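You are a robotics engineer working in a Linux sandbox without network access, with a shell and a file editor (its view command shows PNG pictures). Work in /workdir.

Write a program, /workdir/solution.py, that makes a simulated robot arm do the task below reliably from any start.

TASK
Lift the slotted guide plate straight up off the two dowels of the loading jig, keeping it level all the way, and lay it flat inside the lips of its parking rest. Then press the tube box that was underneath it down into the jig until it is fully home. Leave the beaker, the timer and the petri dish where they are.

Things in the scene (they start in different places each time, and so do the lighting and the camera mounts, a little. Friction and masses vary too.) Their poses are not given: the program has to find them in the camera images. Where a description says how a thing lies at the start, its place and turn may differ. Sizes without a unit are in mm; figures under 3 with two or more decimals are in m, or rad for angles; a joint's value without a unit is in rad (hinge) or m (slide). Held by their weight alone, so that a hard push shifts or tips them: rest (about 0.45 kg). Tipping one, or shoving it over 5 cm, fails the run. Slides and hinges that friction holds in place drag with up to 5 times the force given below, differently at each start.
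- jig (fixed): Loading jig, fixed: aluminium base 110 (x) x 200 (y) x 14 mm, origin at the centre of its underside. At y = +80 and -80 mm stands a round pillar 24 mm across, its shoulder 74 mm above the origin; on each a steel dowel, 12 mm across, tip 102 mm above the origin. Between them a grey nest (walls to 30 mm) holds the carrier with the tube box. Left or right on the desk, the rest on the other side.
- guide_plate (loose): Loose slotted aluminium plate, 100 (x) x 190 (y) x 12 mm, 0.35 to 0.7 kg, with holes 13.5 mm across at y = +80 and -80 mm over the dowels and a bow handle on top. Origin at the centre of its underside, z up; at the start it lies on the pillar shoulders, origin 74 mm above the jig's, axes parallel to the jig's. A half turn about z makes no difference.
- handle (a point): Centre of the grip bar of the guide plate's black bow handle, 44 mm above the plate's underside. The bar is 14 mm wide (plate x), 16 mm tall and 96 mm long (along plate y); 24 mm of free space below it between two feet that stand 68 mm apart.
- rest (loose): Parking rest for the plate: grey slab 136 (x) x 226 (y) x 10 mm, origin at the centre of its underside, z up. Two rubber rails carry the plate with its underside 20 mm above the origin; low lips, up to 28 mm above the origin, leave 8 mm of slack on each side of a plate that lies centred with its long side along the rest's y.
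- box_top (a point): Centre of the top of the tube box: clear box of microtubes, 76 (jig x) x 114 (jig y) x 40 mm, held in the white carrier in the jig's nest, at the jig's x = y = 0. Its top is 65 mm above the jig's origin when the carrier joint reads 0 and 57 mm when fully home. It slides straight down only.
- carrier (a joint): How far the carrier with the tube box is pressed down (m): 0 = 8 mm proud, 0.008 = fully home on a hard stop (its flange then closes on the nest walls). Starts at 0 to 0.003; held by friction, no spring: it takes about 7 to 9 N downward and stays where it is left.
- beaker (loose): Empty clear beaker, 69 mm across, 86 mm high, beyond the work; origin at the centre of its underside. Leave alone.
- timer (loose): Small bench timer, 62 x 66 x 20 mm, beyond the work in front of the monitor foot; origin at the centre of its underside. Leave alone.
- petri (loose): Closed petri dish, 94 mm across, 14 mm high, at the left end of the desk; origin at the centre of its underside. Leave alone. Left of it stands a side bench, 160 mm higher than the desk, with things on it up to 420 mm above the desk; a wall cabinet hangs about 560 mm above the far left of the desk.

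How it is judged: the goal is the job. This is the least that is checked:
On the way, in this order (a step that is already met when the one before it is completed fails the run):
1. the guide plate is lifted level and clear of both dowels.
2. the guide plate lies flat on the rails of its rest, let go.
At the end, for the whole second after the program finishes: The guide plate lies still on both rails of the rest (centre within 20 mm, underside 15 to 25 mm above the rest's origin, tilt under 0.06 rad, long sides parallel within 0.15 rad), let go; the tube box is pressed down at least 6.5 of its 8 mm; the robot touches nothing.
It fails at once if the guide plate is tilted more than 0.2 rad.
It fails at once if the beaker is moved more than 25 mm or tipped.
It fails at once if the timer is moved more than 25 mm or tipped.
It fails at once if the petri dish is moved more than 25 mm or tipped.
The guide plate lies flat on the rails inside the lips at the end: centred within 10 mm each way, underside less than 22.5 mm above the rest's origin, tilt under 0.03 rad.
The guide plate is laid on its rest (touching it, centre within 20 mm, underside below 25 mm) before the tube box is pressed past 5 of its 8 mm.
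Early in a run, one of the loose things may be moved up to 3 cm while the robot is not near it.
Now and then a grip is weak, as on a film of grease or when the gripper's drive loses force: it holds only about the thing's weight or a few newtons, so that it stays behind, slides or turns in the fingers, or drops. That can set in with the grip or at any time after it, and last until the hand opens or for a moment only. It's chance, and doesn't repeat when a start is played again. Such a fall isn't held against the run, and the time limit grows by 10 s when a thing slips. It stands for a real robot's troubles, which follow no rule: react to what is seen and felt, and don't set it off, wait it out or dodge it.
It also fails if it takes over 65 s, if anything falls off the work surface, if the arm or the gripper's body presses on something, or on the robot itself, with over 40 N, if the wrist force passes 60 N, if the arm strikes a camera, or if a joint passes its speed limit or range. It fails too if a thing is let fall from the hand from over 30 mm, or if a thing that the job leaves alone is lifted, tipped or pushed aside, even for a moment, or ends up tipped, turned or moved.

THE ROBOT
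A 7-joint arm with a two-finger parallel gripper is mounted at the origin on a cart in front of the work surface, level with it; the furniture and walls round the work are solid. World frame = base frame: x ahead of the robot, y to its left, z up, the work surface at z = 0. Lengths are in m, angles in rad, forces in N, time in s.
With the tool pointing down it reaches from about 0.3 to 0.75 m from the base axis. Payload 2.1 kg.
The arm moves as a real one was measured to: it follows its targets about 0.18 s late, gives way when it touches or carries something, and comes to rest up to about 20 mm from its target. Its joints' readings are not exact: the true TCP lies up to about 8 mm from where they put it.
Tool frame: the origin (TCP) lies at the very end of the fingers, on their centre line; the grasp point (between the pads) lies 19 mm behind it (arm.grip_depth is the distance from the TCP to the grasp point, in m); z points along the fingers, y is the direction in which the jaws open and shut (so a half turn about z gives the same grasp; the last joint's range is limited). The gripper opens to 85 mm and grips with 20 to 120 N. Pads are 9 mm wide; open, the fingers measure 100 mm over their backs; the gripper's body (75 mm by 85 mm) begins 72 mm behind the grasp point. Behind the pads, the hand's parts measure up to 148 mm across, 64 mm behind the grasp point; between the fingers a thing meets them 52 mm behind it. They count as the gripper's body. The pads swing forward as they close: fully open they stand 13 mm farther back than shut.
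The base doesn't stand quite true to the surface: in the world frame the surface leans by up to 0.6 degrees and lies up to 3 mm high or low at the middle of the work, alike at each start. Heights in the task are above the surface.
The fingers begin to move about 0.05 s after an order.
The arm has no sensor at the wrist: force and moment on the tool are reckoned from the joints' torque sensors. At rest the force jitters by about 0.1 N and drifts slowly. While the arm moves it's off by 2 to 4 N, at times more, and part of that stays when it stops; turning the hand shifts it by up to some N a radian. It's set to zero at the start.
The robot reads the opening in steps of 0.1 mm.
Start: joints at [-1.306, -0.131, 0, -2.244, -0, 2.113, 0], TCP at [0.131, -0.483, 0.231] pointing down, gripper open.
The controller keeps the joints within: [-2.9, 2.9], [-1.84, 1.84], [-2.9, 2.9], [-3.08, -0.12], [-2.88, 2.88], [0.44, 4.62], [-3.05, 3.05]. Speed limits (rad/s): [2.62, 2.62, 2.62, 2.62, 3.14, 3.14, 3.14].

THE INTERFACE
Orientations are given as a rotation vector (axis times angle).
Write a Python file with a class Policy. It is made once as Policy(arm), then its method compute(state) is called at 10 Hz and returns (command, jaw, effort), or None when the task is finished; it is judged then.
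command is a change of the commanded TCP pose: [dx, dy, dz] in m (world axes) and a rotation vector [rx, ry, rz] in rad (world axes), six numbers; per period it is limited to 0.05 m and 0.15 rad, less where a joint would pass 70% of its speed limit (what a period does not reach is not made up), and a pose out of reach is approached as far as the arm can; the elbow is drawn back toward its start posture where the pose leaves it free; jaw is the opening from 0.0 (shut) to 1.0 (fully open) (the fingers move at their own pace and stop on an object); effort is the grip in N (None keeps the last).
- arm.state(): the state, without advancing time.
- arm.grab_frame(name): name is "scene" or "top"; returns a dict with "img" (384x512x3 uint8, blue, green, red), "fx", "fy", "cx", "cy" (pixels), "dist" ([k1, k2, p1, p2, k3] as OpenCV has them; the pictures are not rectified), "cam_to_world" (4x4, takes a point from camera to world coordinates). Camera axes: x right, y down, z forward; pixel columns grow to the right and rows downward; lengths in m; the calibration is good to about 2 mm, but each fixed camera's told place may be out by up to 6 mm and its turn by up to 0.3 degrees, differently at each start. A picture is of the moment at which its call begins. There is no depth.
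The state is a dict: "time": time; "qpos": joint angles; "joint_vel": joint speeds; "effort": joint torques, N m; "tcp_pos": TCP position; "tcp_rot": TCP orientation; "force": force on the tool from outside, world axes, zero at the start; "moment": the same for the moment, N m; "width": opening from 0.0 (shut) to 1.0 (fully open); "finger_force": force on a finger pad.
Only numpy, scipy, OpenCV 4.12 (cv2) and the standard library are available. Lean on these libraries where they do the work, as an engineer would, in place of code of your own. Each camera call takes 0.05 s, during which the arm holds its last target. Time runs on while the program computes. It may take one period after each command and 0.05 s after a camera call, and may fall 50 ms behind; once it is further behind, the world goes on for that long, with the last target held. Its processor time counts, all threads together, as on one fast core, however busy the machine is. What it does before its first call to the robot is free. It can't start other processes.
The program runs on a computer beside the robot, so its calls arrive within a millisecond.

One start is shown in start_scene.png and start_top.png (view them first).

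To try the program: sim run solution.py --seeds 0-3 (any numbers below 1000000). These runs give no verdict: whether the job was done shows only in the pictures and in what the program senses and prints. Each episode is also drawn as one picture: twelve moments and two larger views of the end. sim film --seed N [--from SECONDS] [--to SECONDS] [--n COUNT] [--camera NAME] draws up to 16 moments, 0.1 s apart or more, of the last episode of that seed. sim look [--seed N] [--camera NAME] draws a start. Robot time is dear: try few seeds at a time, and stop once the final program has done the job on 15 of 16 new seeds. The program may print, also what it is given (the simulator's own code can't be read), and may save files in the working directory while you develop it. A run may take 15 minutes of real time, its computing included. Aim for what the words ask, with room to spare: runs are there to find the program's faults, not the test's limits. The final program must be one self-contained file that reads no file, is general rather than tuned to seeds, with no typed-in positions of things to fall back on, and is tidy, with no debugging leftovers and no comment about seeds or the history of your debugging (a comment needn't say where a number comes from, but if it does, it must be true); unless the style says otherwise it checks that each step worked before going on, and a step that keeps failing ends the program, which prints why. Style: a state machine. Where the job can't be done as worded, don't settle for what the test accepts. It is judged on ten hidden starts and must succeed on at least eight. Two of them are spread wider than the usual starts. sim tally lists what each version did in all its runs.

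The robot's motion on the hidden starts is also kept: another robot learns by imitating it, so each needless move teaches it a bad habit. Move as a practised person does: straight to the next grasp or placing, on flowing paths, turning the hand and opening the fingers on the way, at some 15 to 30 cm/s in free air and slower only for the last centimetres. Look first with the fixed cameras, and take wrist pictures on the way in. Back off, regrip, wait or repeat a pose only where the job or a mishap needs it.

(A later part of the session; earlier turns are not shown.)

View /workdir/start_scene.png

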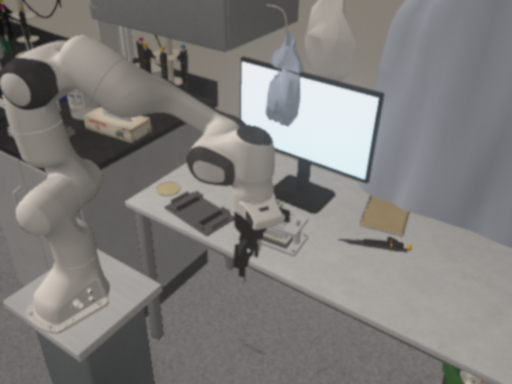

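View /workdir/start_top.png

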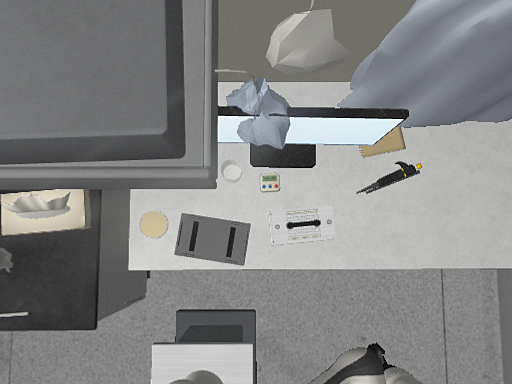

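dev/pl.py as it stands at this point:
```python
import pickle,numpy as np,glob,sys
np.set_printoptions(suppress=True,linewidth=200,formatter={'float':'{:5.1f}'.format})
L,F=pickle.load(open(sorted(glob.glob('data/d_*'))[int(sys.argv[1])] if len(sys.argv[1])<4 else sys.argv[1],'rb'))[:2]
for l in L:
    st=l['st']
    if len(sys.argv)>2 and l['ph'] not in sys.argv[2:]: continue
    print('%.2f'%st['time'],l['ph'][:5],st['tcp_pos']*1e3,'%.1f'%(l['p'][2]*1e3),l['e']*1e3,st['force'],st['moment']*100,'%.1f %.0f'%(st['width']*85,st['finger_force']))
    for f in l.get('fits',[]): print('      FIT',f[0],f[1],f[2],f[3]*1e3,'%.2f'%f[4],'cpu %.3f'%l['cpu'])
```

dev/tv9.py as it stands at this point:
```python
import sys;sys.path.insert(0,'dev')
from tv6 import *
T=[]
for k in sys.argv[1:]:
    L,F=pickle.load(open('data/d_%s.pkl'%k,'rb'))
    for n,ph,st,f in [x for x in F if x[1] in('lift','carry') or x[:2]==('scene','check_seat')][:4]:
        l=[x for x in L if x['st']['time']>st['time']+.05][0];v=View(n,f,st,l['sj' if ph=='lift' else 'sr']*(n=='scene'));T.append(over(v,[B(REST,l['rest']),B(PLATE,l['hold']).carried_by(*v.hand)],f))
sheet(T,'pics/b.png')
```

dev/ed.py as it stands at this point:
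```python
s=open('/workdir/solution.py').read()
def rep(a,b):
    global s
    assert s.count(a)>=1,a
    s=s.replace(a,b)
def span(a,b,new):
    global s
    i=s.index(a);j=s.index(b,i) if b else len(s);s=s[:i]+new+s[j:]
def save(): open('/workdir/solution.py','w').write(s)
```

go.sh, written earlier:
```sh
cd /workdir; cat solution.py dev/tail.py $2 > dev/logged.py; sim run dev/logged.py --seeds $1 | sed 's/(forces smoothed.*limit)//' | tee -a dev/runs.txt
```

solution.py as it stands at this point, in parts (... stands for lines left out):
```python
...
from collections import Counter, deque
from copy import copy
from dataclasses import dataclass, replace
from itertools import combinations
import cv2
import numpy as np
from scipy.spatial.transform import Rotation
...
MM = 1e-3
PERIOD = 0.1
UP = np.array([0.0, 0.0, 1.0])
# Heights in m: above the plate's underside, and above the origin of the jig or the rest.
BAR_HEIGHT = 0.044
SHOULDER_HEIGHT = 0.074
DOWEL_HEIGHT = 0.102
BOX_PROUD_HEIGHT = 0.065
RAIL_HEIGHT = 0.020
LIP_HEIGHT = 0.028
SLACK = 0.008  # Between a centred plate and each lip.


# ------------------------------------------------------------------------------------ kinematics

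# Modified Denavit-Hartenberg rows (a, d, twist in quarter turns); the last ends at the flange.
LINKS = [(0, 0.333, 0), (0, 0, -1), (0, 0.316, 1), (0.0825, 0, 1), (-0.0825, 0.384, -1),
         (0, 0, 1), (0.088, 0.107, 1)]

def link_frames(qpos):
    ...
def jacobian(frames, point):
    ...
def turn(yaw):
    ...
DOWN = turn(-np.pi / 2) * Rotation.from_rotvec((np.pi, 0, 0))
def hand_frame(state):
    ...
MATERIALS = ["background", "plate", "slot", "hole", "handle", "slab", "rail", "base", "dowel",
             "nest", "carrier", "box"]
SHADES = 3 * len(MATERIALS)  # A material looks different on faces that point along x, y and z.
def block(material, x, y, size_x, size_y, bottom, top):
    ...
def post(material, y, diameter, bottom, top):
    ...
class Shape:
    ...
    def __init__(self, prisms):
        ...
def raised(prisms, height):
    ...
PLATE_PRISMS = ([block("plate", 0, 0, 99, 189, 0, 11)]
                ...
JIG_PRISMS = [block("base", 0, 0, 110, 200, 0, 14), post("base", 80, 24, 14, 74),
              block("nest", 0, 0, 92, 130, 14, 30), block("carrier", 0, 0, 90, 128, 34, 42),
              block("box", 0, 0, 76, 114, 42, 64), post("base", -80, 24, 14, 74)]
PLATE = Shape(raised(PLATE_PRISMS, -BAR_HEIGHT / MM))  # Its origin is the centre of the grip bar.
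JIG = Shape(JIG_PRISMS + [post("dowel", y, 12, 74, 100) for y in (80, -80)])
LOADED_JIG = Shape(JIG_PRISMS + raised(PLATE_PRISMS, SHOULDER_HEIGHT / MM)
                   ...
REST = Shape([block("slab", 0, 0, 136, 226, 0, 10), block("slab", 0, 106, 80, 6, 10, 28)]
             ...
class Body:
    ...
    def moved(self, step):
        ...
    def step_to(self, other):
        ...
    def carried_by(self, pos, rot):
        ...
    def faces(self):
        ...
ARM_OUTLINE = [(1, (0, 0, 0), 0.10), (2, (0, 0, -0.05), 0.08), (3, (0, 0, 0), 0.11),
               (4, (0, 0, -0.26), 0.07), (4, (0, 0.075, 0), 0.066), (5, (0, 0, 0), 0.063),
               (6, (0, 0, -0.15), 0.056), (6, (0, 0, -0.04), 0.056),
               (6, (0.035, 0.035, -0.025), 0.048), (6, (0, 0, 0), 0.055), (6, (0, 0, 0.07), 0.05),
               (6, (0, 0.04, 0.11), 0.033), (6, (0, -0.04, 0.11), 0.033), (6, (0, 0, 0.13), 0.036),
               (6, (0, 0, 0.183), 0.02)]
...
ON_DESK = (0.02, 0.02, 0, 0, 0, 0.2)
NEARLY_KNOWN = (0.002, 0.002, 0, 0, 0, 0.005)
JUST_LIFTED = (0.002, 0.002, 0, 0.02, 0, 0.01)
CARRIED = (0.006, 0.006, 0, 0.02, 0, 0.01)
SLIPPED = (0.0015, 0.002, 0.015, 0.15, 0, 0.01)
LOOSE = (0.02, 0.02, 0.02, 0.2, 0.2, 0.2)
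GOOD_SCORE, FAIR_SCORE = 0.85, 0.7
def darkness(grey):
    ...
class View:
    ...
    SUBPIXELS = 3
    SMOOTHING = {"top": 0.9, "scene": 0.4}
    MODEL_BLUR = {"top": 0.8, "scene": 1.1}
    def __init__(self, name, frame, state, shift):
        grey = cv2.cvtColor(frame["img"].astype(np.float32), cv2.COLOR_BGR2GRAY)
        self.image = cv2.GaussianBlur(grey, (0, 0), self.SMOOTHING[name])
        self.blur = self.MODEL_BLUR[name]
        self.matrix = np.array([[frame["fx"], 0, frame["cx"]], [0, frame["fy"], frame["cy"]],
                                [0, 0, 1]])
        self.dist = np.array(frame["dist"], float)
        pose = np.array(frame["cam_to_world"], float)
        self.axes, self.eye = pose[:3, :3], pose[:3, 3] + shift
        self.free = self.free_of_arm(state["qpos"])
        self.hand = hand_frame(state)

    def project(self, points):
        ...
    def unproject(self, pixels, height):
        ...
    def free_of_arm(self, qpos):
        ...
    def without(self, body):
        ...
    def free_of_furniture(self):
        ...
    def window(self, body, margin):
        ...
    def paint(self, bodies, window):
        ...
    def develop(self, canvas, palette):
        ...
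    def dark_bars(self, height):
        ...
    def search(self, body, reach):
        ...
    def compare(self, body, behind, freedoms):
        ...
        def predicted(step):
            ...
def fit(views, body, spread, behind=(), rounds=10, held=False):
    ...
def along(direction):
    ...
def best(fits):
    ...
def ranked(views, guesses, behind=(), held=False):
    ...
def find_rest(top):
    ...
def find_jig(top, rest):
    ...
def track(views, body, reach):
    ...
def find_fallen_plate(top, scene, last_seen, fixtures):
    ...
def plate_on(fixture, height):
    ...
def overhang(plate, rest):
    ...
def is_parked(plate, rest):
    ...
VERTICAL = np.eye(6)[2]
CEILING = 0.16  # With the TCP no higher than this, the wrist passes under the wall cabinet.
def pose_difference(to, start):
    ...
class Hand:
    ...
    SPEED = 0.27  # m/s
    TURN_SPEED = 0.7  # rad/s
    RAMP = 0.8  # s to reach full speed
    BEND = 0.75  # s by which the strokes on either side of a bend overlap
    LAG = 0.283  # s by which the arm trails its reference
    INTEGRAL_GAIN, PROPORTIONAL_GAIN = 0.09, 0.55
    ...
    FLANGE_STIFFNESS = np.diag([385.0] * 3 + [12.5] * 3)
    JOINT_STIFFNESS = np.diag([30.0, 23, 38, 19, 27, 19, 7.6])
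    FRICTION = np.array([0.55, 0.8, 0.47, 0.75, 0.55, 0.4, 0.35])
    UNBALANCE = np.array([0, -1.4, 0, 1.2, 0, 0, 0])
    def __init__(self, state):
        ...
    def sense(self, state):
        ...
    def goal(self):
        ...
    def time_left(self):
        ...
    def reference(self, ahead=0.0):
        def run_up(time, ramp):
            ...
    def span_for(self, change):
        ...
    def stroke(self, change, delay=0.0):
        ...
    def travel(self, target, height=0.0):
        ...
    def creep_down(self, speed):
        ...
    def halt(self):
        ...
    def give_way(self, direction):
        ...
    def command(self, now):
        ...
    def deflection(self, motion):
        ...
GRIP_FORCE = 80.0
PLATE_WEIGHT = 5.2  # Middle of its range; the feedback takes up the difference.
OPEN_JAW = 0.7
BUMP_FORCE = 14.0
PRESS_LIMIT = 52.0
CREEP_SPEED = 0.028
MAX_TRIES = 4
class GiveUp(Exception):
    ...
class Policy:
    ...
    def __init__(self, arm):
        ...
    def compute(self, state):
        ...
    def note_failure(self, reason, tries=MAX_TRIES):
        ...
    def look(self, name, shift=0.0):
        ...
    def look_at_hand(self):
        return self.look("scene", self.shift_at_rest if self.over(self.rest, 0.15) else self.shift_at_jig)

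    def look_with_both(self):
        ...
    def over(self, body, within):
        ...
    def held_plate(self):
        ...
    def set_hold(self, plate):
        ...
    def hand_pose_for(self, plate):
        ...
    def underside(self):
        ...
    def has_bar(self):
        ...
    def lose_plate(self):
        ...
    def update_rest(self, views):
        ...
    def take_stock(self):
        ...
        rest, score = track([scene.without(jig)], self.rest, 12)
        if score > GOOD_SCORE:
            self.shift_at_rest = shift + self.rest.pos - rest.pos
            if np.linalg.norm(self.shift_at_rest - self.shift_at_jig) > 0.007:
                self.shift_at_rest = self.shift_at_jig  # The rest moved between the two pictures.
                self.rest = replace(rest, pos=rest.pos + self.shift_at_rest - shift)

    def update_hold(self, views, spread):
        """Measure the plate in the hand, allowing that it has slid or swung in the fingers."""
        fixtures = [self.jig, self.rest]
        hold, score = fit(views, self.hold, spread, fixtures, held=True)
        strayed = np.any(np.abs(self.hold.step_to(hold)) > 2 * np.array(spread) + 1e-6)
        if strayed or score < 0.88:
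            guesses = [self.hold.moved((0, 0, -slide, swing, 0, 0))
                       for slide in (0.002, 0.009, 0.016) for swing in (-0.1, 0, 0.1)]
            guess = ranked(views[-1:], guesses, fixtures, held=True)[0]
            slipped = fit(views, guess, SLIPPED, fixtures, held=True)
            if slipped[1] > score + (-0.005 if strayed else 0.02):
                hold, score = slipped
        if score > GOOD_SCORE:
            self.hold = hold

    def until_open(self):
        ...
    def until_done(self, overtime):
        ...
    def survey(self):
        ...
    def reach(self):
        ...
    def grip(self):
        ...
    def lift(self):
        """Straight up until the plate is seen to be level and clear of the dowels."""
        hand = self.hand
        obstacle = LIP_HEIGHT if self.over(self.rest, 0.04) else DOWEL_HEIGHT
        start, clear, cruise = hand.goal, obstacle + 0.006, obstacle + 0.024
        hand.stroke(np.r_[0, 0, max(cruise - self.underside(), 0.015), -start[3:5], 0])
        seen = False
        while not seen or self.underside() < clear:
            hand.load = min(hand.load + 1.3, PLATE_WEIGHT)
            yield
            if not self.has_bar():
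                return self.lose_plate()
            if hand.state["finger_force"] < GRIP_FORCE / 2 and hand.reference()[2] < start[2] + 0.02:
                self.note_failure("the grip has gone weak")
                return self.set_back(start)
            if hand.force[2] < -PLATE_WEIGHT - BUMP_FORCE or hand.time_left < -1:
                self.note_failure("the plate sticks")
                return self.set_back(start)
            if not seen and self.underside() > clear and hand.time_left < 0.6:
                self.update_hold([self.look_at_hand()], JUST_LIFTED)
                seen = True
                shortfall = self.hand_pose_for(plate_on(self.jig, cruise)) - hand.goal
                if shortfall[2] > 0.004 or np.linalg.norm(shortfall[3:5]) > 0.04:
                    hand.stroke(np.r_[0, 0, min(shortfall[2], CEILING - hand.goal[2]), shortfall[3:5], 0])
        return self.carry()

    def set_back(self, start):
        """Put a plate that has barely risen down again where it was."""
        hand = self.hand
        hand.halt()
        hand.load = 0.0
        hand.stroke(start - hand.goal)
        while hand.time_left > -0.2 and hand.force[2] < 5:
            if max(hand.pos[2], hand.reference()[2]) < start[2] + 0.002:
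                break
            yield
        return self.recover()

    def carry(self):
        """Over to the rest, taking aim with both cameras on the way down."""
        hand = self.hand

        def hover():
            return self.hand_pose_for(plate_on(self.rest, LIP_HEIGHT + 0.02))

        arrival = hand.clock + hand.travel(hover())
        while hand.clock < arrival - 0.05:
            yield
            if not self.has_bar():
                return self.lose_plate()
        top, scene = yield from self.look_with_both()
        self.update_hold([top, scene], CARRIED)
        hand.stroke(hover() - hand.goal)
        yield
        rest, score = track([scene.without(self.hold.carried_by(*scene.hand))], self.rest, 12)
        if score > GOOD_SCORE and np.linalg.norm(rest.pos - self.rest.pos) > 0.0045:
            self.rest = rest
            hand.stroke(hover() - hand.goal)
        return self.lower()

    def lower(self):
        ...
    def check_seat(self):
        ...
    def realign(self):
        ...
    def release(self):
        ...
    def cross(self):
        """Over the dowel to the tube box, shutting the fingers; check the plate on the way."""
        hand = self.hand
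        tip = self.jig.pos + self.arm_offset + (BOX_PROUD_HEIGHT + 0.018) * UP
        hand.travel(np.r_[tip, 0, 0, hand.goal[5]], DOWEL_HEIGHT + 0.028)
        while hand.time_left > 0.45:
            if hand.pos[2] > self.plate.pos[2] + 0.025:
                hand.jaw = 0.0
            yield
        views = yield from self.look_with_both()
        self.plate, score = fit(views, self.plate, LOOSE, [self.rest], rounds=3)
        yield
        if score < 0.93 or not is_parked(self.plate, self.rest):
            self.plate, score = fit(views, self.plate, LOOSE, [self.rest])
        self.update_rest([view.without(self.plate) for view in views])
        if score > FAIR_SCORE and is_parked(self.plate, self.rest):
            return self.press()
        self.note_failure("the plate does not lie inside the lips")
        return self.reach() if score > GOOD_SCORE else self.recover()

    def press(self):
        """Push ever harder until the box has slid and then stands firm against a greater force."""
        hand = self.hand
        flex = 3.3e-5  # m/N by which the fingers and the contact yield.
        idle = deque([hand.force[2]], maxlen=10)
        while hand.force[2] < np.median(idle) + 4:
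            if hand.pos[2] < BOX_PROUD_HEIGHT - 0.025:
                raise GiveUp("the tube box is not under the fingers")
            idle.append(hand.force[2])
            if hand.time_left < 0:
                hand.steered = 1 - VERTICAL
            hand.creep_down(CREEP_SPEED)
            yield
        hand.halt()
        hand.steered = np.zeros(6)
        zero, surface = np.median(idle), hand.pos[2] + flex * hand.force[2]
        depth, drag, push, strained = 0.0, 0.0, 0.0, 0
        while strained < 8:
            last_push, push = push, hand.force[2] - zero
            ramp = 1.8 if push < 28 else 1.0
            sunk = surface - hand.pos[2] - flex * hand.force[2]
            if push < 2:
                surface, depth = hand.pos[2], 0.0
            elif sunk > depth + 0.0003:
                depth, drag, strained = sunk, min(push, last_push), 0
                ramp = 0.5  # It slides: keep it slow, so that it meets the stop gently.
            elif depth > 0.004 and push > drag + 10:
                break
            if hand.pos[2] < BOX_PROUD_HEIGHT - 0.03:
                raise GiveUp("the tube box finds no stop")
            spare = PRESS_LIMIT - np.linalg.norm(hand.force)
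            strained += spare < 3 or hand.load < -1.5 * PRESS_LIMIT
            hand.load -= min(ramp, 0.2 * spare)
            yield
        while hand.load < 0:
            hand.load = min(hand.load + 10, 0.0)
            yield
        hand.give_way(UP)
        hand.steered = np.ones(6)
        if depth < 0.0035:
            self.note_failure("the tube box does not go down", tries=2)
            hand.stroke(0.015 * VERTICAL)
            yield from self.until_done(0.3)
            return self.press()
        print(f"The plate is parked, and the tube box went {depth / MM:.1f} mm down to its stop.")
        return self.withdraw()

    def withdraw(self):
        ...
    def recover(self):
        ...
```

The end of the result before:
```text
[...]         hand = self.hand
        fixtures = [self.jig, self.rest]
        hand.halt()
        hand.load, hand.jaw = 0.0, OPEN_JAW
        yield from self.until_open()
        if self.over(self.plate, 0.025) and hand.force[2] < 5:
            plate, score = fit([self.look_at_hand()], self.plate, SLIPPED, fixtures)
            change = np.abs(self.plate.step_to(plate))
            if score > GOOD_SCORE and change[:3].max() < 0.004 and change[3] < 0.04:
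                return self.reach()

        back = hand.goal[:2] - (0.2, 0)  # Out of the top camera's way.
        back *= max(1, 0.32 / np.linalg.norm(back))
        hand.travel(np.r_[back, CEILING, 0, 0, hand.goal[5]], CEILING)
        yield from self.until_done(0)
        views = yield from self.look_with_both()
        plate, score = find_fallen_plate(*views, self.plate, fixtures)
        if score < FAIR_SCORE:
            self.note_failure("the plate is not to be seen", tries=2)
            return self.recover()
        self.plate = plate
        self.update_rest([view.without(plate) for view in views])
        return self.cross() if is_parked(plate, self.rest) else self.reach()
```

```bash
cd /workdir; python3 dev/pl.py data/d_1799218699172786223.pkl grip lift carry lower check_seat release | cut -c1-170; python3 dev/pl.py data/d_1799218734830306117.pkl | grep FIT;python3 dev/pl.py data/d_1799218734830306117.pkl lower check_seat release;  python3 dev/tv6.py | tail -8; python3 dev/tv9.py 1799218699172786223 1799218734830306117
```

View /workdir/pics/b.png

View /workdir/pics/film_60_26.png

```text
4.08 grip [541.3  14.4  99.0] 104.9 [ -0.7   0.5   1.3  -1.2  -2.7  -0.7] [ -0.4  -1.9   1.1] [ -1.8 -23.5 -34.8] 59.5 0
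4.22 grip [541.3  13.7  98.4] 104.9 [ -0.6   1.1   1.9   0.9  -3.2   1.2] [  0.2  -1.5   0.6] [ -1.6 -17.1 -27.9] 53.5 0
      FIT jig 1 (0.02, 0.02, 0, 0, 0, 0.2) [ -0.7   2.5   0.0   0.0   0.0   2.6] 0.90 cpu 0.058
4.38 grip [541.2  13.6  98.1] 104.8 [ -0.5   1.2   2.2   0.5  -3.8   3.6] [  0.1  -1.8   0.2] [  0.7 -10.0 -30.7] 31.2 0
      FIT rest 1 (0.02, 0.02, 0, 0, 0, 0.2) [  0.5   0.6   0.0   0.0   0.0  -0.6] 0.98 cpu 0.026
4.47 grip [541.2  13.5  98.0] 104.8 [ -0.5   1.3   2.3   0.2  -3.9   4.2] [  2.1  -2.1   1.5] [-14.0 -68.8 -29.4] 16.3 1
      FIT rest 1 (0.02, 0.02, 0, 0, 0, 0.2) [  0.2   0.1   0.0   0.0   0.0   1.0] 0.95 cpu 0.014
4.58 grip [542.1  13.4  98.3] 104.8 [  0.2   1.1   2.0   0.0  -0.8   3.3] [  0.9  -0.9   0.5] [  4.9  -6.8  -9.2] 10.9 79
4.67 lift [542.1  13.4  98.3] 109.6 [  0.2   1.2   2.0  -0.0  -0.9   3.3] [  1.3  -1.1   0.2] [  0.1 -14.6  -9.5] 10.9 79
4.78 lift [542.1  13.4  98.3] 115.4 [  0.2   1.2   2.0   0.3  -0.9   3.2] [  1.1  -1.2  -0.7] [  2.3 -15.2 -14.6] 10.9 78
4.88 lift [542.1  13.4  98.4] 122.6 [  0.2   1.2   1.9   0.8  -0.9   2.3] [  1.3  -1.5  -2.7] [ -6.8 -29.5 -15.3] 10.9 78
4.97 lift [542.1  13.5  98.6] 132.1 [  0.2   1.1   2.2   0.3  -0.9   1.5] [  0.8  -1.3  -3.8] [ -5.3 -25.0 -15.0] 10.9 78
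5.08 lift [542.2  13.5 100.4] 140.3 [  0.1   1.0   2.2  -0.1  -1.1   1.5] [ -0.2  -2.1  -4.1] [ -1.5 -11.8 -33.1] 10.9 78
5.17 lift [543.2  13.4 105.8] 148.4 [ -0.9   1.1   0.9   0.3  -2.3   2.7] [  0.1  -2.4  -3.9] [ -0.4   5.2 -35.5] 10.9 78
5.28 lift [543.7  13.2 113.8] 155.8 [ -1.4   1.3  -0.6   1.6  -5.3   2.1] [ -1.7  -1.4  -4.3] [ -2.6  27.0 -22.5] 10.9 78
5.38 lift [543.7  13.2 122.8] 162.0 [ -1.4   1.3  -1.3   2.3  -6.1   1.8] [ -1.4  -2.6  -4.5] [ -0.9  25.4 -39.8] 10.9 78
5.47 lift [544.8  13.5 132.2] 166.2 [ -2.5   1.0  -1.7   1.8  -0.6   2.5] [  0.1  -2.2  -4.2] [  5.9   5.1 -40.6] 10.9 78
5.58 carry [545.4  14.0 140.7] 168.4 [ -3.1   0.5  -1.9   1.3   4.1   2.8] [ -0.3  -1.1  -3.9] [  3.2   4.6 -23.0] 10.9 78
      FIT plate 1 (0.002, 0.002, 0, 0.02, 0, 0.01) [ -1.0   0.1   0.0  -1.2   0.0   4.2] 0.97 cpu 0.035
5.72 carry [544.4  14.2 149.6] 168.8 [ -2.1   0.3  -1.8   1.4   5.3   2.2] [  0.1  -2.0  -2.8] [  1.5  -5.0 -33.9] 10.9 78
5.83 carry [543.5  14.0 152.3] 168.0 [ -1.2   0.3  -2.0   1.6   4.3   1.8] [ -0.0  -0.9  -4.0] [  3.4   8.6 -18.1] 10.9 78
5.92 carry [542.8  13.2 153.3] 167.0 [ -0.5   0.6  -1.5   1.1   2.8   1.2] [ -0.5  -0.7  -3.9] [  6.0   6.4 -17.9] 10.9 78
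6.03 carry [542.7  10.2 153.4] 166.9 [ -0.6   0.6  -1.1   0.5   2.5   0.5] [ -0.3  -1.1  -3.9] [ 11.2  -1.8 -34.7] 10.9 78
6.12 carry [542.8   3.3 153.2] 166.6 [ -1.0   0.7  -0.9   0.1   2.2  -0.1] [ -0.5  -1.5  -3.0] [ 12.6 -14.8 -45.1] 10.9 78
6.22 carry [542.7  -9.0 153.1] 166.5 [ -1.5   1.1  -0.8  -0.0   2.0  -0.4] [  0.4  -0.5  -4.5] [ 16.5   9.8 -23.0] 10.9 78
6.33 carry [542.1 -26.2 153.1] 166.4 [ -1.7   1.5  -0.8   0.0   1.9  -0.6] [ -0.4  -0.9  -3.8] [ 11.9  -4.4 -32.0] 10.9 78
6.42 carry [540.6 -48.3 153.0] 165.3 [ -1.2   2.0  -0.7  -0.1   1.8  -0.3] [  0.3  -1.0  -3.1] [  6.3 -12.2 -27.1] 10.9 78
6.53 carry [537.6 -74.0 152.9] 164.4 [  0.5   2.7  -0.6  -0.3   1.5   0.6] [ -0.3  -2.7  -3.0] [  2.4 -15.2 -49.9] 10.9 78
6.62 carry [534.1 -101.2 153.4] 164.2 [  2.6   3.2  -1.1  -0.2   3.0   1.9] [ -0.4  -2.7  -4.5] [  2.6  17.6 -41.5] 10.9 78
6.72 carry [533.0 -128.2 155.1] 163.1 [  2.5   3.3  -2.8   1.0   6.9   2.7] [ -1.0  -2.8  -4.0] [  0.1   8.0 -46.9] 10.9 78
6.83 carry [532.1 -154.3 156.0] 162.3 [  2.0   2.5  -3.7   0.9   5.0   2.5] [ -0.5  -1.7  -3.5] [ -2.3   2.6 -27.6] 10.9 78
6.92 carry [531.3 -180.0 155.8] 162.0 [  1.4   1.2  -3.5   0.1   1.9   1.8] [ -0.1  -1.7  -3.6] [  0.2   2.8 -30.8] 10.9 78
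7.03 carry [530.5 -206.0 154.7] 162.4 [  0.9   0.2  -2.4  -0.6   0.3   1.2] [ -0.1  -2.5  -3.7] [  3.3   1.8 -42.3] 10.9 78
7.12 carry [529.2 -232.9 153.4] 163.0 [  1.0   0.1  -1.1  -0.9   0.1   1.1] [ -0.5  -1.9  -3.9] [  0.8   2.4 -32.1] 10.9 78
7.22 carry [527.3 -260.2 152.6] 163.4 [  1.5   0.5  -0.3  -0.8   0.2   1.5] [  0.0  -1.7  -3.3] [ -6.4 -13.0 -26.6] 10.9 78
7.33 carry [525.2 -287.6 152.7] 163.2 [  2.3   0.9  -0.4  -0.7   0.1   2.0] [ -0.7  -2.2  -2.3] [ -9.6 -22.4 -33.8] 10.9 78
7.42 carry [523.4 -314.4 153.5] 162.3 [  2.8   0.8  -1.2  -0.5  -0.0   2.3] [ -1.3  -2.2  -4.9] [  2.6  18.7 -39.8] 10.9 78
7.53 carry [522.0 -340.7 154.4] 160.2 [  2.8   0.1  -2.1  -0.4   0.1   2.3] [ -0.7  -2.0  -4.4] [ -1.0  11.2 -30.0] 10.9 78
7.62 carry [520.9 -366.5 154.7] 156.7 [  2.6  -0.9  -2.4  -0.4   0.2   2.2] [ -0.0  -1.7  -2.6] [ -8.1 -12.6 -24.9] 10.9 78
7.72 carry [519.9 -391.5 153.8] 151.3 [  2.3  -1.5  -1.8  -0.3   0.1   2.2] [  0.2  -2.2  -2.9] [ -8.2  -2.8 -28.3] 10.9 78
7.83 carry [519.0 -414.3 151.3] 143.0 [  2.1  -1.2  -0.7  -0.1  -0.3   2.4] [ -0.1  -2.6  -2.6] [-13.0  -9.6 -29.8] 10.9 78
7.92 carry [518.4 -433.5 146.7] 134.0 [  1.9  -0.2   0.4   0.5  -0.5   2.5] [ -0.2  -2.3  -2.6] [-11.9  -4.5 -25.0] 10.9 78
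8.03 carry [518.8 -447.8 140.1] 122.3 [  0.8   1.0   1.4   2.3   1.2   2.4] [ -0.1  -3.4  -3.4] [-17.3  -4.1 -38.6] 10.9 78
8.12 carry [519.0 -455.5 131.5] 111.9 [  0.1   0.6   1.8   0.4  -0.9   1.6] [ -0.9  -2.8  -2.1] [-18.3 -23.9 -32.5] 10.9 78
8.22 carry [519.3 -458.2 121.3] 102.3 [ -0.3  -0.5   2.1   0.4  -2.7   0.3] [  0.3  -1.8  -3.1] [ -6.7  -5.9 -25.8] 10.9 78
8.38 carry [521.1 -458.6 106.5] 93.6 [ -2.2  -1.2   0.2   1.0  -4.1  -1.6] [  0.7  -1.8  -5.2] [  4.8  17.5 -29.2] 10.9 78
      FIT plate 2 (0.006, 0.006, 0, 0.02, 0, 0.01) [  0.2   2.8   0.0   9.2   0.0   5.5] 0.98 cpu 0.041
8.53 lower [522.3 -458.9  95.6] 86.7 [ -3.3  -1.0  -0.6   1.9  -4.5  -2.9] [  0.8  -1.6  -4.1] [  1.0  -2.1 -26.7] 10.9 78
      FIT rest 1 (0.02, 0.02, 0, 0, 0, 0.2) [  2.0   1.2   0.0   0.0   0.0  -0.7] 0.96 cpu 0.045
8.62 lower [522.0 -459.6  89.9] 79.6 [ -3.1  -0.3  -1.1   2.8  -4.5  -2.2] [  0.1  -1.3  -3.1] [ -1.9  -9.5 -24.4] 10.9 78
8.72 lower [521.0 -460.8  84.0] 74.8 [ -2.2   0.6  -0.9   3.6  -4.2  -0.8] [  0.4  -1.0  -3.6] [ -2.9  -0.9 -14.3] 10.9 78
8.82 lower [520.0 -461.8  77.4] 71.6 [ -1.3   0.9  -0.5   2.7  -3.6  -0.6] [  0.2  -1.4  -4.0] [ -1.1   3.8 -23.9] 10.9 78
8.93 lower [519.3 -462.5  70.9] 70.0 [ -0.8   0.4  -0.1   0.7  -3.2  -1.6] [ -0.2  -1.8  -3.6] [ -2.4  -5.3 -29.1] 10.9 78
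9.03 lower [519.1 -462.7  65.4] 68.7 [ -0.8   0.0   1.1  -0.6  -3.4  -2.8] [  0.2  -1.8  -2.9] [  2.1  -0.5 -30.1] 12.7 31
9.12 lower [519.3 -462.6  61.9] 67.1 [ -1.0  -0.2   1.6  -0.8  -3.3  -3.4] [ -0.3  -2.0  -3.9] [  3.9  -0.9 -36.8] 10.0 84
9.22 lower [519.5 -462.2  59.9] 64.6 [ -1.2  -0.6   0.8  -1.1  -2.4  -3.6] [ -0.1  -2.2  -4.1] [  3.6   1.5 -38.6] 10.0 84
9.32 lower [519.6 -461.8  58.9] 60.9 [ -1.2  -0.9  -1.1  -1.4  -0.9  -3.1] [ -0.2  -2.2  -3.5] [  3.0  -3.2 -38.2] 10.0 84
9.43 lower [519.3 -461.6  57.8] 56.6 [ -1.0  -1.1  -2.8  -1.8   0.5  -2.2] [ -0.1  -2.8  -3.1] [  1.6  -8.1 -48.6] 10.0 84
9.53 lower [518.7 -461.4  56.0] 52.2 [ -0.4  -1.4  -3.7  -2.6   1.4  -1.4] [ -0.8  -1.9  -3.0] [ -0.5 -10.4 -34.7] 10.0 84
9.62 lower [518.2 -461.2  53.0] 48.3 [  0.1  -1.6  -3.6  -3.3   1.6  -0.9] [ -1.0  -2.3  -2.9] [  0.7 -10.9 -40.8] 10.0 84
9.72 check [518.4 -461.4  52.3] 60.9 [ -0.1  -1.3   0.0  -2.3   2.2  -0.9] [ -3.3   0.0   2.4] [ 58.0  55.4 -35.5] 10.0 85
9.88 relea [518.4 -461.4  52.2] 49.6 [ -0.0  -1.4   0.1  -1.7   1.5  -1.0] [ -3.3  -0.2   4.2] [ 60.4  53.3 -35.3] 10.0 85
      FIT plate 2 (0.0015, 0.002, 0.015, 0.15, 0, 0.01) [  0.1   0.4  -6.8   1.8  -0.0 -21.7] 0.98 cpu 0.165
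      FIT plate 2 (0.006, 0.006, 0, 0.02, 0, 0.01) [  0.0   0.1   0.0  -0.8  -0.0  -1.2] 0.98 cpu 0.165
10.03 relea [518.4 -461.5  52.3] 49.7 [ -0.1  -1.3  -0.1  -1.2   1.3  -1.2] [ -2.5  -0.5   0.7] [ 42.6  45.2 -33.2] 10.0 85
10.12 relea [518.3 -461.2  51.6] 49.7 [  0.1  -1.6   0.7  -2.3   0.8  -1.3] [ -0.6  -1.6  -0.1] [  5.5   0.1 -30.3] 16.0 0
      FIT rest 1 (0.02, 0.02, 0, 0, 0, 0.2) [ -0.1  -0.8   0.0   0.0   0.0  -4.9] 0.97 cpu 0.107
      FIT jig 1 (0.02, 0.02, 0, 0, 0, 0.2) [ -0.4  -1.0   0.0   0.0   0.0   2.6] 0.97 cpu 0.107
      FIT jig 1 (0.02, 0.02, 0, 0, 0, 0.2) [  0.1   0.1   0.0   0.0   0.0  -3.9] 0.50 cpu 0.107
      FIT jig 1 (0.02, 0.02, 0, 0, 0, 0.2) [  0.5  -0.9   0.0   0.0   0.0 -27.2] 0.49 cpu 0.107
      FIT rest 1 (0.02, 0.02, 0, 0, 0, 0.2) [ -0.8   0.1   0.0   0.0   0.0  -3.5] 0.91 cpu 0.107
      FIT jig 1 (0.02, 0.02, 0, 0, 0, 0.2) [  0.2   0.1   0.0   0.0   0.0  -8.4] 0.95 cpu 0.051
      FIT rest 1 (0.02, 0.02, 0, 0, 0, 0.2) [ -0.0  -0.2   0.0   0.0   0.0   0.1] 0.97 cpu 0.020
      FIT rest 1 (0.02, 0.02, 0, 0, 0, 0.2) [ -0.1   0.0   0.0   0.0   0.0  -3.7] 0.90 cpu 0.018
      FIT plate 1 (0.002, 0.002, 0, 0.02, 0, 0.01) [ -3.3  -0.1   0.0 -12.3   0.0 -12.3] 0.98 cpu 0.036
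      FIT plate 2 (0.006, 0.006, 0, 0.02, 0, 0.01) [  1.9   5.1  -0.0   4.7   0.0  -3.6] 0.95 cpu 0.064
      FIT rest 1 (0.02, 0.02, 0, 0, 0, 0.2) [ -2.2   0.1   0.0   0.0   0.0  -6.2] 0.92 cpu 0.034
      FIT plate 2 (0.006, 0.006, 0, 0.02, 0, 0.01) [  1.0   0.3  -0.0   0.0   0.0   6.5] 0.95 cpu 0.049
      FIT plate 2 (0.02, 0.02, 0.02, 0.2, 0.2, 0.2) [  5.1   0.8  -4.5   4.9  -9.1  10.8] 0.95 cpu 0.079
      FIT rest 2 (0.02, 0.02, 0, 0, 0, 0.2) [ -0.7  -1.0   0.0   0.0   0.0   3.8] 0.94 cpu 0.057
7.15 lower [520.5 -482.3  95.8] 93.0 [ -0.7   0.8   1.1  -4.1  -5.1   0.9] [ -0.5   1.1  -4.2] [-24.6   1.2  -8.1] 10.6 80
      FIT rest 1 (0.02, 0.02, 0, 0, 0, 0.2) [ -2.2   0.1   0.0   0.0   0.0  -6.2] 0.92 cpu 0.034
7.25 lower [521.4 -483.2  91.6] 89.4 [ -1.7   1.6  -0.6  -2.1  -2.9   0.7] [ -0.5   0.2  -2.6] [-15.3   8.0  -1.9] 10.6 80
7.35 lower [522.2 -484.0  86.6] 88.1 [ -2.5   2.0  -1.3  -0.1  -0.5   0.2] [ -1.7   2.0  -3.8] [-34.8  -8.5 -14.6] 10.6 80
7.45 lower [522.5 -484.5  80.7] 88.0 [ -2.6   0.6  -0.9  -1.4  -0.9  -0.1] [ -1.9   1.7  -4.1] [-32.9 -20.3 -12.8] 10.6 80
7.55 lower [522.7 -485.6  75.6] 86.2 [ -1.2  -1.8   1.1  -5.0  -4.1   0.7] [ -1.6   0.5  -5.0] [ -3.8  -1.4  -0.7] 10.6 80
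7.65 lower [525.1 -489.1  72.7] 84.4 [  0.1  -2.1   2.7  -4.6  -4.0   1.1] [ -1.6   1.5  -4.6] [-25.5  -8.1 -11.2] 10.6 80
7.75 lower [528.6 -493.6  71.6] 81.6 [  0.9  -0.9   3.0  -2.3  -2.6   0.5] [ -0.7  -0.1  -4.3] [-14.9  -2.5  -1.6] 10.6 80
7.85 lower [532.5 -497.6  70.9] 78.4 [  0.6   0.6   1.0   0.0  -0.5  -0.6] [ -0.8   0.8  -4.4] [-30.2  -9.6  -8.8] 10.6 80
7.95 lower [535.3 -500.0  69.2] 75.3 [ -0.4   1.8  -0.1   1.2   0.7  -1.5] [ -1.0  -0.5  -3.8] [-14.1 -13.5  -0.1] 10.6 80
8.05 lower [536.1 -500.5  66.2] 73.0 [ -1.0   2.0   0.1   0.3  -0.2  -2.0] [ -0.5   0.3  -4.1] [-26.4 -13.1  -6.0] 10.6 80
8.15 lower [535.6 -499.4  62.8] 70.9 [ -0.4   0.9   0.6  -2.7  -3.5  -2.6] [ -0.9   0.9  -4.0] [-21.7   0.8  -6.9] 10.6 80
8.25 lower [535.1 -498.5  60.3] 68.5 [  0.1  -0.0   0.3  -5.1  -6.0  -3.0] [ -0.3   0.7  -4.2] [-22.5  -0.7  -5.4] 10.6 80
8.35 lower [534.5 -497.9  58.6] 65.4 [  0.7  -0.6  -0.8  -6.2  -7.3  -3.0] [ -1.5   0.2  -3.6] [ -9.0  -3.1  -1.1] 10.6 80
8.45 lower [534.9 -498.3  56.7] 62.1 [  0.3  -0.2  -1.7  -2.7  -3.5  -3.0] [ -0.8   0.6  -3.9] [-20.9  -2.1  -5.7] 10.6 80
8.55 lower [535.5 -498.9  54.4] 58.5 [ -0.3   0.4  -2.2   1.8   1.1  -2.9] [ -1.8   0.9  -3.3] [-23.6 -10.0  -7.1] 10.6 80
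8.65 lower [535.4 -498.9  52.7] 54.1 [ -0.3   0.4  -3.2   3.6   3.0  -2.5] [ -1.2  -1.0  -3.9] [-50.8  -9.8  -4.2] 10.6 80
8.75 lower [534.9 -498.3  50.6] 49.6 [  0.3  -0.2  -3.9   2.4   1.6  -2.4] [  1.5   1.4   1.2] [ 24.5 -57.3  -2.3] 10.6 80
8.85 check [535.3 -498.1  50.3] 63.3 [ -0.1  -0.4   0.0   2.8   1.9  -2.6] [ -0.8   0.9   0.6] [ -2.3  17.1  -2.4] 10.6 80
9.00 relea [535.3 -498.2  50.2] 51.7 [ -0.1  -0.4   0.2   2.9   2.0  -2.6] [ -0.2   1.0   2.5] [  9.7  30.5   0.1] 10.6 80
      FIT plate 2 (0.006, 0.006, 0, 0.02, 0, 0.01) [  1.0   0.3  -0.0   0.0   0.0   6.5] 0.95 cpu 0.049
9.15 relea [535.7 -498.6  50.8] 51.7 [ -0.6   0.1  -0.4   3.8   2.9  -1.3] [ -0.9   0.5  -2.1] [ -2.0  39.4  -6.5] 10.6 79
9.25 relea [535.5 -498.4  50.0] 51.7 [ -0.4  -0.1   0.3   3.1   2.2  -0.8] [ -1.1   1.3   1.5] [-17.6  14.7  -6.2] 16.5 0
[497.4 -453.7] [ -2.3  -2.3   2.0   7.2] [ -4.8  -2.5   2.0   5.2] [ -1.3  -0.2   1.9  10.3] [ -4.8  -2.5   2.0   5.2] [ -1.9  -0.4   2.5  10.1] 0.00 [ -0.4  -1.3]
[516.2 -459.1] [ -0.6  -4.1   7.9  24.0] [ -1.6  -4.0   7.9  28.1] [ -1.5  -1.2   7.9  33.6] [ -1.6  -4.0   7.9  28.1] [ -2.6  -1.9   8.9  33.5] 0.00 [ -0.0  -1.4]
[500.7 -451.9] [ -5.1  -1.5   0.7  -0.8] [ -3.8  -0.4   0.7   3.2] [ -0.7   0.0   0.7   0.5] [ -3.8  -0.4   0.7   3.2] [ -1.1  -0.2   1.1  -0.5] 0.00 [  0.2  -0.4]
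[533.1 -39.1] [  6.0   0.3  -0.7   6.6] [  7.6   0.2  -0.7   5.0] [  2.8   1.4  -0.7  -5.6] [  0.9   0.4  -0.7   1.8] [  0.8   0.2   1.9   3.4] 0.99 [ -0.7   0.7]
[502.8 -36.6] [  4.4   1.5  -0.3   4.9] [  1.8   1.9  -0.3  -6.0] [  1.1   1.1  -0.3  -4.9] [  1.8   2.2  -0.3  -7.7] [  2.5   1.9  -1.9 -14.9] 0.95 [  0.9  -0.2]
[550.9 -82.1] [  7.6   4.6  -0.8   7.8] [  6.5   4.8  -0.8   4.9] [  0.8   1.2  -0.9   4.8] [  1.3   0.9  -0.9   8.1] [  1.3   1.7  -1.6   3.5] 0.87 [ -0.7   1.0]
[526.2 -491.2] [ -4.7  -4.1   3.0   3.5] [ -8.0  -4.2   3.0  -8.9] [ -6.0   0.9   3.0 -12.5] [ -8.0  -4.2   3.0  -8.9] [ -4.8   1.1   1.7  -5.8] 0.00 [ -0.1  -0.4]
[531.3 -291.9] [  3.1  -0.1   1.5  -5.0] [ -0.9  -1.0   1.5  -1.4] [  1.5   1.4   1.5   9.5] [ -0.9  -1.0   1.5  -1.4] [ -2.0  -1.1   4.6   1.9] 0.00 [ -0.2  -0.2]
```

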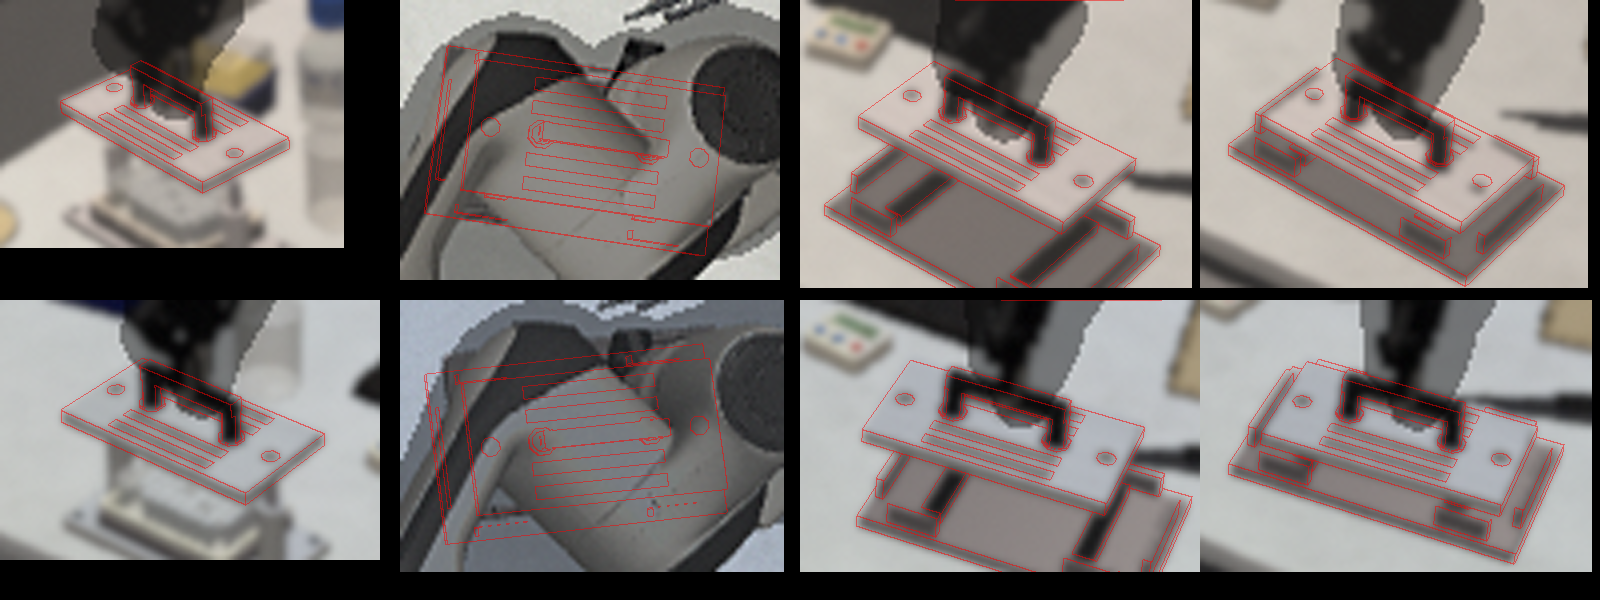

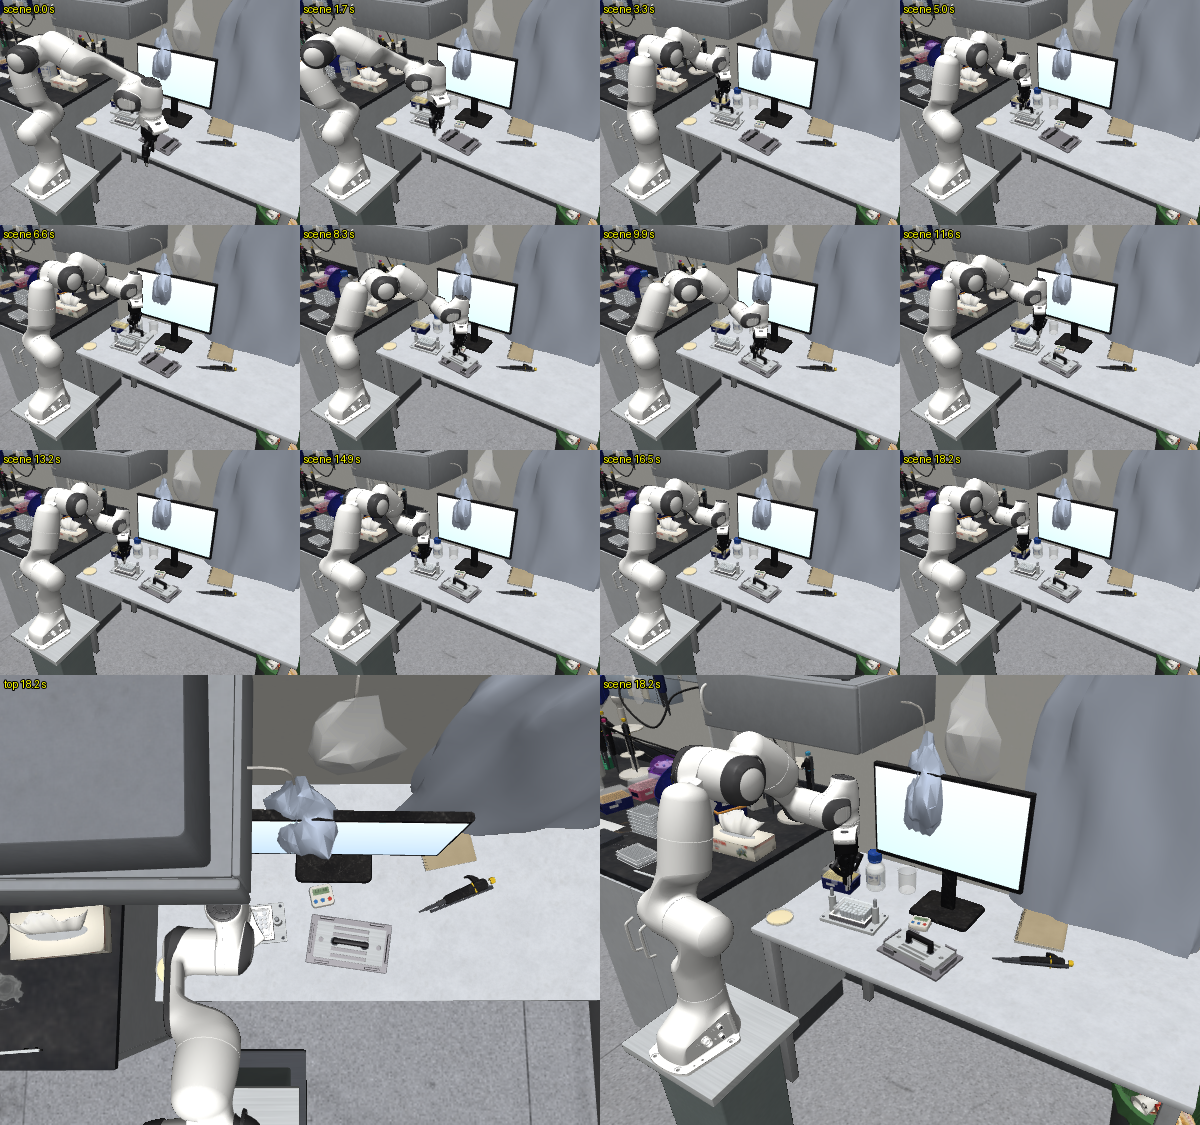

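```bash
cd /workdir/dev; python3 - <<'E'
from ed import *
rep("SLACK = 0.008  # Between a centred plate and each lip.\n","SLACK = 0.008  # Between a centred plate and each lip.\nDESK_SLOPE = -0.003  # Rise per metre of y as the arm reads it, from touch-down heights.\n")
rep("        self.hand = hand_frame(state)","        self.hand, self.shift = hand_frame(state), shift")
rep("    def update_hold(",'''    def rest_has_moved(self, scene):
        """Follow a late move of the rest, which the held plate may partly hide."""
        rest, score = track([scene.without(self.hold.carried_by(*scene.hand))], self.rest, 12)
        pos = rest.pos + self.shift_at_rest - scene.shift
        moved = score > GOOD_SCORE and np.linalg.norm(pos - self.rest.pos) > 0.0045
        if moved:
            self.rest = replace(rest, pos=pos)
        return moved

    def update_hold(''')
span("        rest, score = track([scene.without(self.hold.carried_by(*scene.hand))], self.rest, 12)\n        if score","            hand.stroke(hover() - hand.goal)\n        return","        if self.rest_has_moved(scene):\n")
rep("        seen = False\n        while not seen or","        scene = None\n        while scene is None or")
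span("            if not seen and self","    def set_back",'''            if scene is None and self.underside() > clear and hand.time_left < 0.6:
                scene = self.look_at_hand()
                self.update_hold([scene], JUST_LIFTED)
                shortfall = self.hand_pose_for(plate_on(self.jig, cruise)) - hand.goal
                rise, tilt = min(shortfall[2], CEILING - hand.goal[2]), shortfall[3:5]
                if rise > 0.004 or np.linalg.norm(tilt) > 0.04:
                    hand.stroke(np.r_[0, 0, rise, tilt, 0])
        self.rest_has_moved(scene)
        return self.carry()

''')
rep("rest_has_moved","follow_rest");rep('which the held plate may partly hide."""','which the held plate may partly hide. True if it moved."""')
rep('''            self.note_failure("the tube box does not go down", tries=2)
            hand.stroke(0.015 * VERTICAL)
            yield from self.until_done(0.3)
''','''            hand.stroke(0.015 * VERTICAL)
            yield from self.until_done(0.3)
            self.note_failure("the tube box does not go down", tries=2)
''')
rep('''        print(f"The plate is parked, and the tube box went {depth / MM:.1f} mm down to its stop.")''','''        print(f"The tube box went {depth / MM:.1f} mm down and stood firm against {push:.0f} N.")''')
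rep('''            return self.press()
        self.note_failure("the plate does not''','''            print(f"The plate is parked, {-overhang(self.plate, self.rest) / MM:.1f} mm from a lip.")
            return self.press()
        self.note_failure("the plate does not''')
rep('''        return self.look("scene", self.shift_at_rest if self.over(self.rest, 0.15) else self.shift_at_jig)''','''        near_rest = self.over(self.rest, 0.15)
        return self.look("scene", self.shift_at_rest if near_rest else self.shift_at_jig)''')
save()
E
cd ..; (echo "FR=[-1]"; cat dev/t_drop.py) > dev/t1.py; (echo "FR=[.12]"; cat dev/t_drop.py) > dev/t2.py; (echo "FR=[.93]"; cat dev/t_drop.py) > dev/t3.py
bash dev/go.sh 22 dev/t1.py; bash dev/go.sh 24-25 dev/t2.py;  bash dev/go.sh 21 dev/t3.py
sed 's/push > drag + 10/push > drag + 100/' solution.py | cat - dev/tail.py > dev/hard.py; sim run dev/hard.py --seeds 26; python3 dev/pl.py -1 press | cut -c1-40,78-104 | sed -n '10,40p'
```

```text
seed 22: ran (20.65 s, 0.2 s of it while the program computed)
  peaks : {'wrist_N': 24.04, 'joint_speed': 0.23}
  printed:
    /workdir/data/d_1799219202271070094.pkl
    DROP at 0.01 4.5
    Trying again at 4.8 s: the plate slipped out of the fingers.
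    found [ 481.1 -315.9  118. ] [ 0.   0.  69.1]
    jig [ 481.1 -315.9   69.1] rest [502.1 -37.7 148.1] underside 19.5
    The plate is parked, 6.7 mm from a lip.
    PARK [-0.3 -1.  63.9 -1.6 -2.3 -7.6] margin 6.7
    The tube box went 5.9 mm down and stood firm against 22 N.
    reach 0.0, grip 3.0, lift 3.6, carry 4.5, recover 4.8, reach 4.9, grip 6.3, lift 6.8, carry 7.7, lower 9.9, check_seat 11.4, release 11.6, cross 11.9, press 14.8, withdraw 17.8, end 19.2 cpu [118.7 119.2 212.9 221. ]
seed 22 drawn, picture: /workdir/pics/film_61_22.png
1 run
seed 24: stopped at 11.09 s: the arm or the gripper's body pressed on something with over 40 N (arm wrist2 on monitor_c0) (11.09 s, 0.82 s of it while the program computed)
  peaks : {'wrist_N': 7.11, 'joint_speed': 0.36}
  printed:
    /workdir/data/d_1799219243274081798.pkl
    DROP at 0.17 5.5917
    Trying again at 5.8 s: the plate slipped out of the fingers.
    found [ 545.3 -144.9  146.8] [ 636.9  525.  1330.7]
seed 25: stopped at 31.02 s: the arm or the gripper's body pressed on something with over 40 N (gripper body/arm wrist3 on guide_plate_c26) (31.02 s, 3.69 s of it while the program computed)
  peaks : {'wrist_N': 23.92, 'joint_speed': 0.69}
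  printed:
    /workdir/data/d_1799219243381749083.pkl
    DROP at 0.13 5.6083
    Trying again at 5.8 s: the plate slipped out of the fingers.
    found [ 524.3 -409.3  130.5] [ -486.4   512.  -1507.2]
    Trying again at 13.6 s: the fingers missed the grip bar.
    Trying again at 21.6 s: the fingers missed the grip bar.
    Trying again at 30.5 s: the fingers met something on the way to the handle.
seed 24 drawn, picture: /workdir/pics/film_63_24.png
seed 25 drawn, picture: /workdir/pics/film_63_25.png
2 run
seed 21: ran (20.16 s, 1.31 s of it while the program computed)
  peaks : {'wrist_N': 22.12, 'joint_speed': 0.29}
  printed:
    /workdir/data/d_1799219315078564787.pkl
    DROP at 0.95 7.65
    Trying again at 7.8 s: the plate slipped out of the fingers.
    The plate is parked, 2.5 mm from a lip.
    PARK [ -1.9   4.   64.1   9.4 -20.5 -38.3] margin 2.5
    The tube box went 7.1 mm down and stood firm against 22 N.
    reach 0.0, grip 4.0, lift 4.6, carry 5.5, recover 7.8, cross 10.1, press 14.6, withdraw 17.3, end 18.8 cpu [  46.1   69.3  303.2 1946.7]
seed 21 drawn, picture: /workdir/pics/film_64_21.png
1 run
seed 26: ran (21.35 s)
  peaks (forces smoothed over 0.04 s; joint_speed as a share of its limit): {'wrist_N': 53.89, 'joint_speed': 0.25}
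  printed:
    /workdir/data/d_1799219355007013774.pkl
    jig [584.4 -16.7  81.4] rest [ 531.3 -292.  -150.4] underside 19.2
    The plate is parked, 4.9 mm from a lip.
    PARK [-2.5 -2.4 64.6 -2.8  4.2 -6.9] margin 4.9
    The tube box went 5.1 mm down and stood firm against 51 N.
    reach 0.0, grip 4.0, lift 4.6, carry 5.5, lower 7.8, check_seat 9.2, release 9.3, cross 9.7, press 12.4, withdraw 18.4, end 19.9 cpu [ 82.8 146.  157.5 179.9]
seed 26 drawn, picture: /workdir/pics/film_65_26.png
1 run
13.25 press [582.4 -17.9  66.3] 58.8 [  -0.7   1.0  -0.6] [-11.6  -
13.35 press [583.3 -17.3  63.5] 56.1 [ --0.3   0.9   0.5] [ 11.3  -
13.45 press [584.1 -16.7  61.1] 52.5 [ --3.2  -0.2   8.5] [-14.9  9
13.55 press [584.0 -16.8  61.0] 49.0 [ --1.4   0.8   5.6] [  5.2  5
13.65 press [584.0 -16.8  61.0] 45.4 [ --1.5   1.3   6.7] [  5.6  6
13.75 press [583.9 -16.8  60.9] 41.8 [ --1.8   1.3   7.9] [ -2.4  5
13.85 press [583.8 -16.8  60.8] 38.2 [ --1.1   1.1   8.9] [ -6.4  3
13.95 press [583.8 -16.8  60.7] 37.2 [ --0.2   1.0   9.3] [ -5.9  1
14.05 press [583.7 -16.8  59.8] 36.3 [ --0.1   0.6  10.1] [  3.6   
14.15 press [583.7 -16.8  58.4] 35.4 [ - 1.0   0.8  10.9] [ 15.5   
14.25 press [583.7 -16.7  57.0] 34.4 [ - 0.4   1.8   9.4] [ -6.3  -
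14.35 press [583.7 -16.7  55.9] 33.5 [ --0.7   1.5  14.2] [ -9.8   
14.45 press [583.7 -16.7  55.8] 29.9 [ --1.9   1.5  12.0] [-12.6  4
14.55 press [583.7 -16.7  55.8] 26.2 [ --2.4   1.1  14.1] [-13.7  5
14.65 press [583.7 -16.7  55.8] 22.6 [ --2.0   0.7  15.9] [-13.7  5
14.75 press [583.6 -16.7  55.7] 18.9 [ --2.0   0.9  17.3] [-15.1  5
14.85 press [583.6 -16.7  55.6] 15.3 [ --1.7   0.6  18.4] [-15.3  4
14.95 press [583.5 -16.7  55.6] 11.7 [ --1.4   0.4  19.6] [-18.4  3
15.05 press [583.4 -16.7  55.5] 8.0 [ -00.8   0.2  20.8] [-18.4  23
15.15 press [583.4 -16.7  55.4] 4.4 [ -01.1   0.1  22.9] [-21.3  26
15.25 press [583.3 -16.7  55.4] 0.7 [ -01.1   0.4  24.8] [-18.8  32
15.35 press [583.3 -16.7  55.3] -2.9 [ --1.5   0.5  26.7] [-20.4  3
15.45 press [583.2 -16.7  55.2] -4.9 [  -2.0   0.5  29.0] [-16.5  4
15.55 press [583.2 -16.7  55.2] -6.9 [  -2.4   0.8  30.8] [-12.5  5
15.65 press [583.2 -16.7  55.1] -9.0 [  -2.5   0.7  32.1] [ -9.7  6
15.75 press [583.1 -16.7  55.1] -11.0 [  -2.6   0.6  33.2] [ -9.1  
15.85 press [583.1 -16.7  55.1] -13.0 [  -2.9   0.6  34.4] [-10.2  
15.95 press [583.1 -16.7  55.0] -15.0 [  -3.2   0.6  35.2] [-14.3  
16.05 press [583.1 -16.7  55.0] -17.0 [  -3.2   0.8  36.3] [-13.7  
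16.15 press [583.0 -16.7  54.9] -19.0 [  -3.2   0.7  37.6] [-12.0  
16.25 press [583.0 -16.8  54.9] -21.0 [  -3.4   0.7  38.9] [-10.4
```

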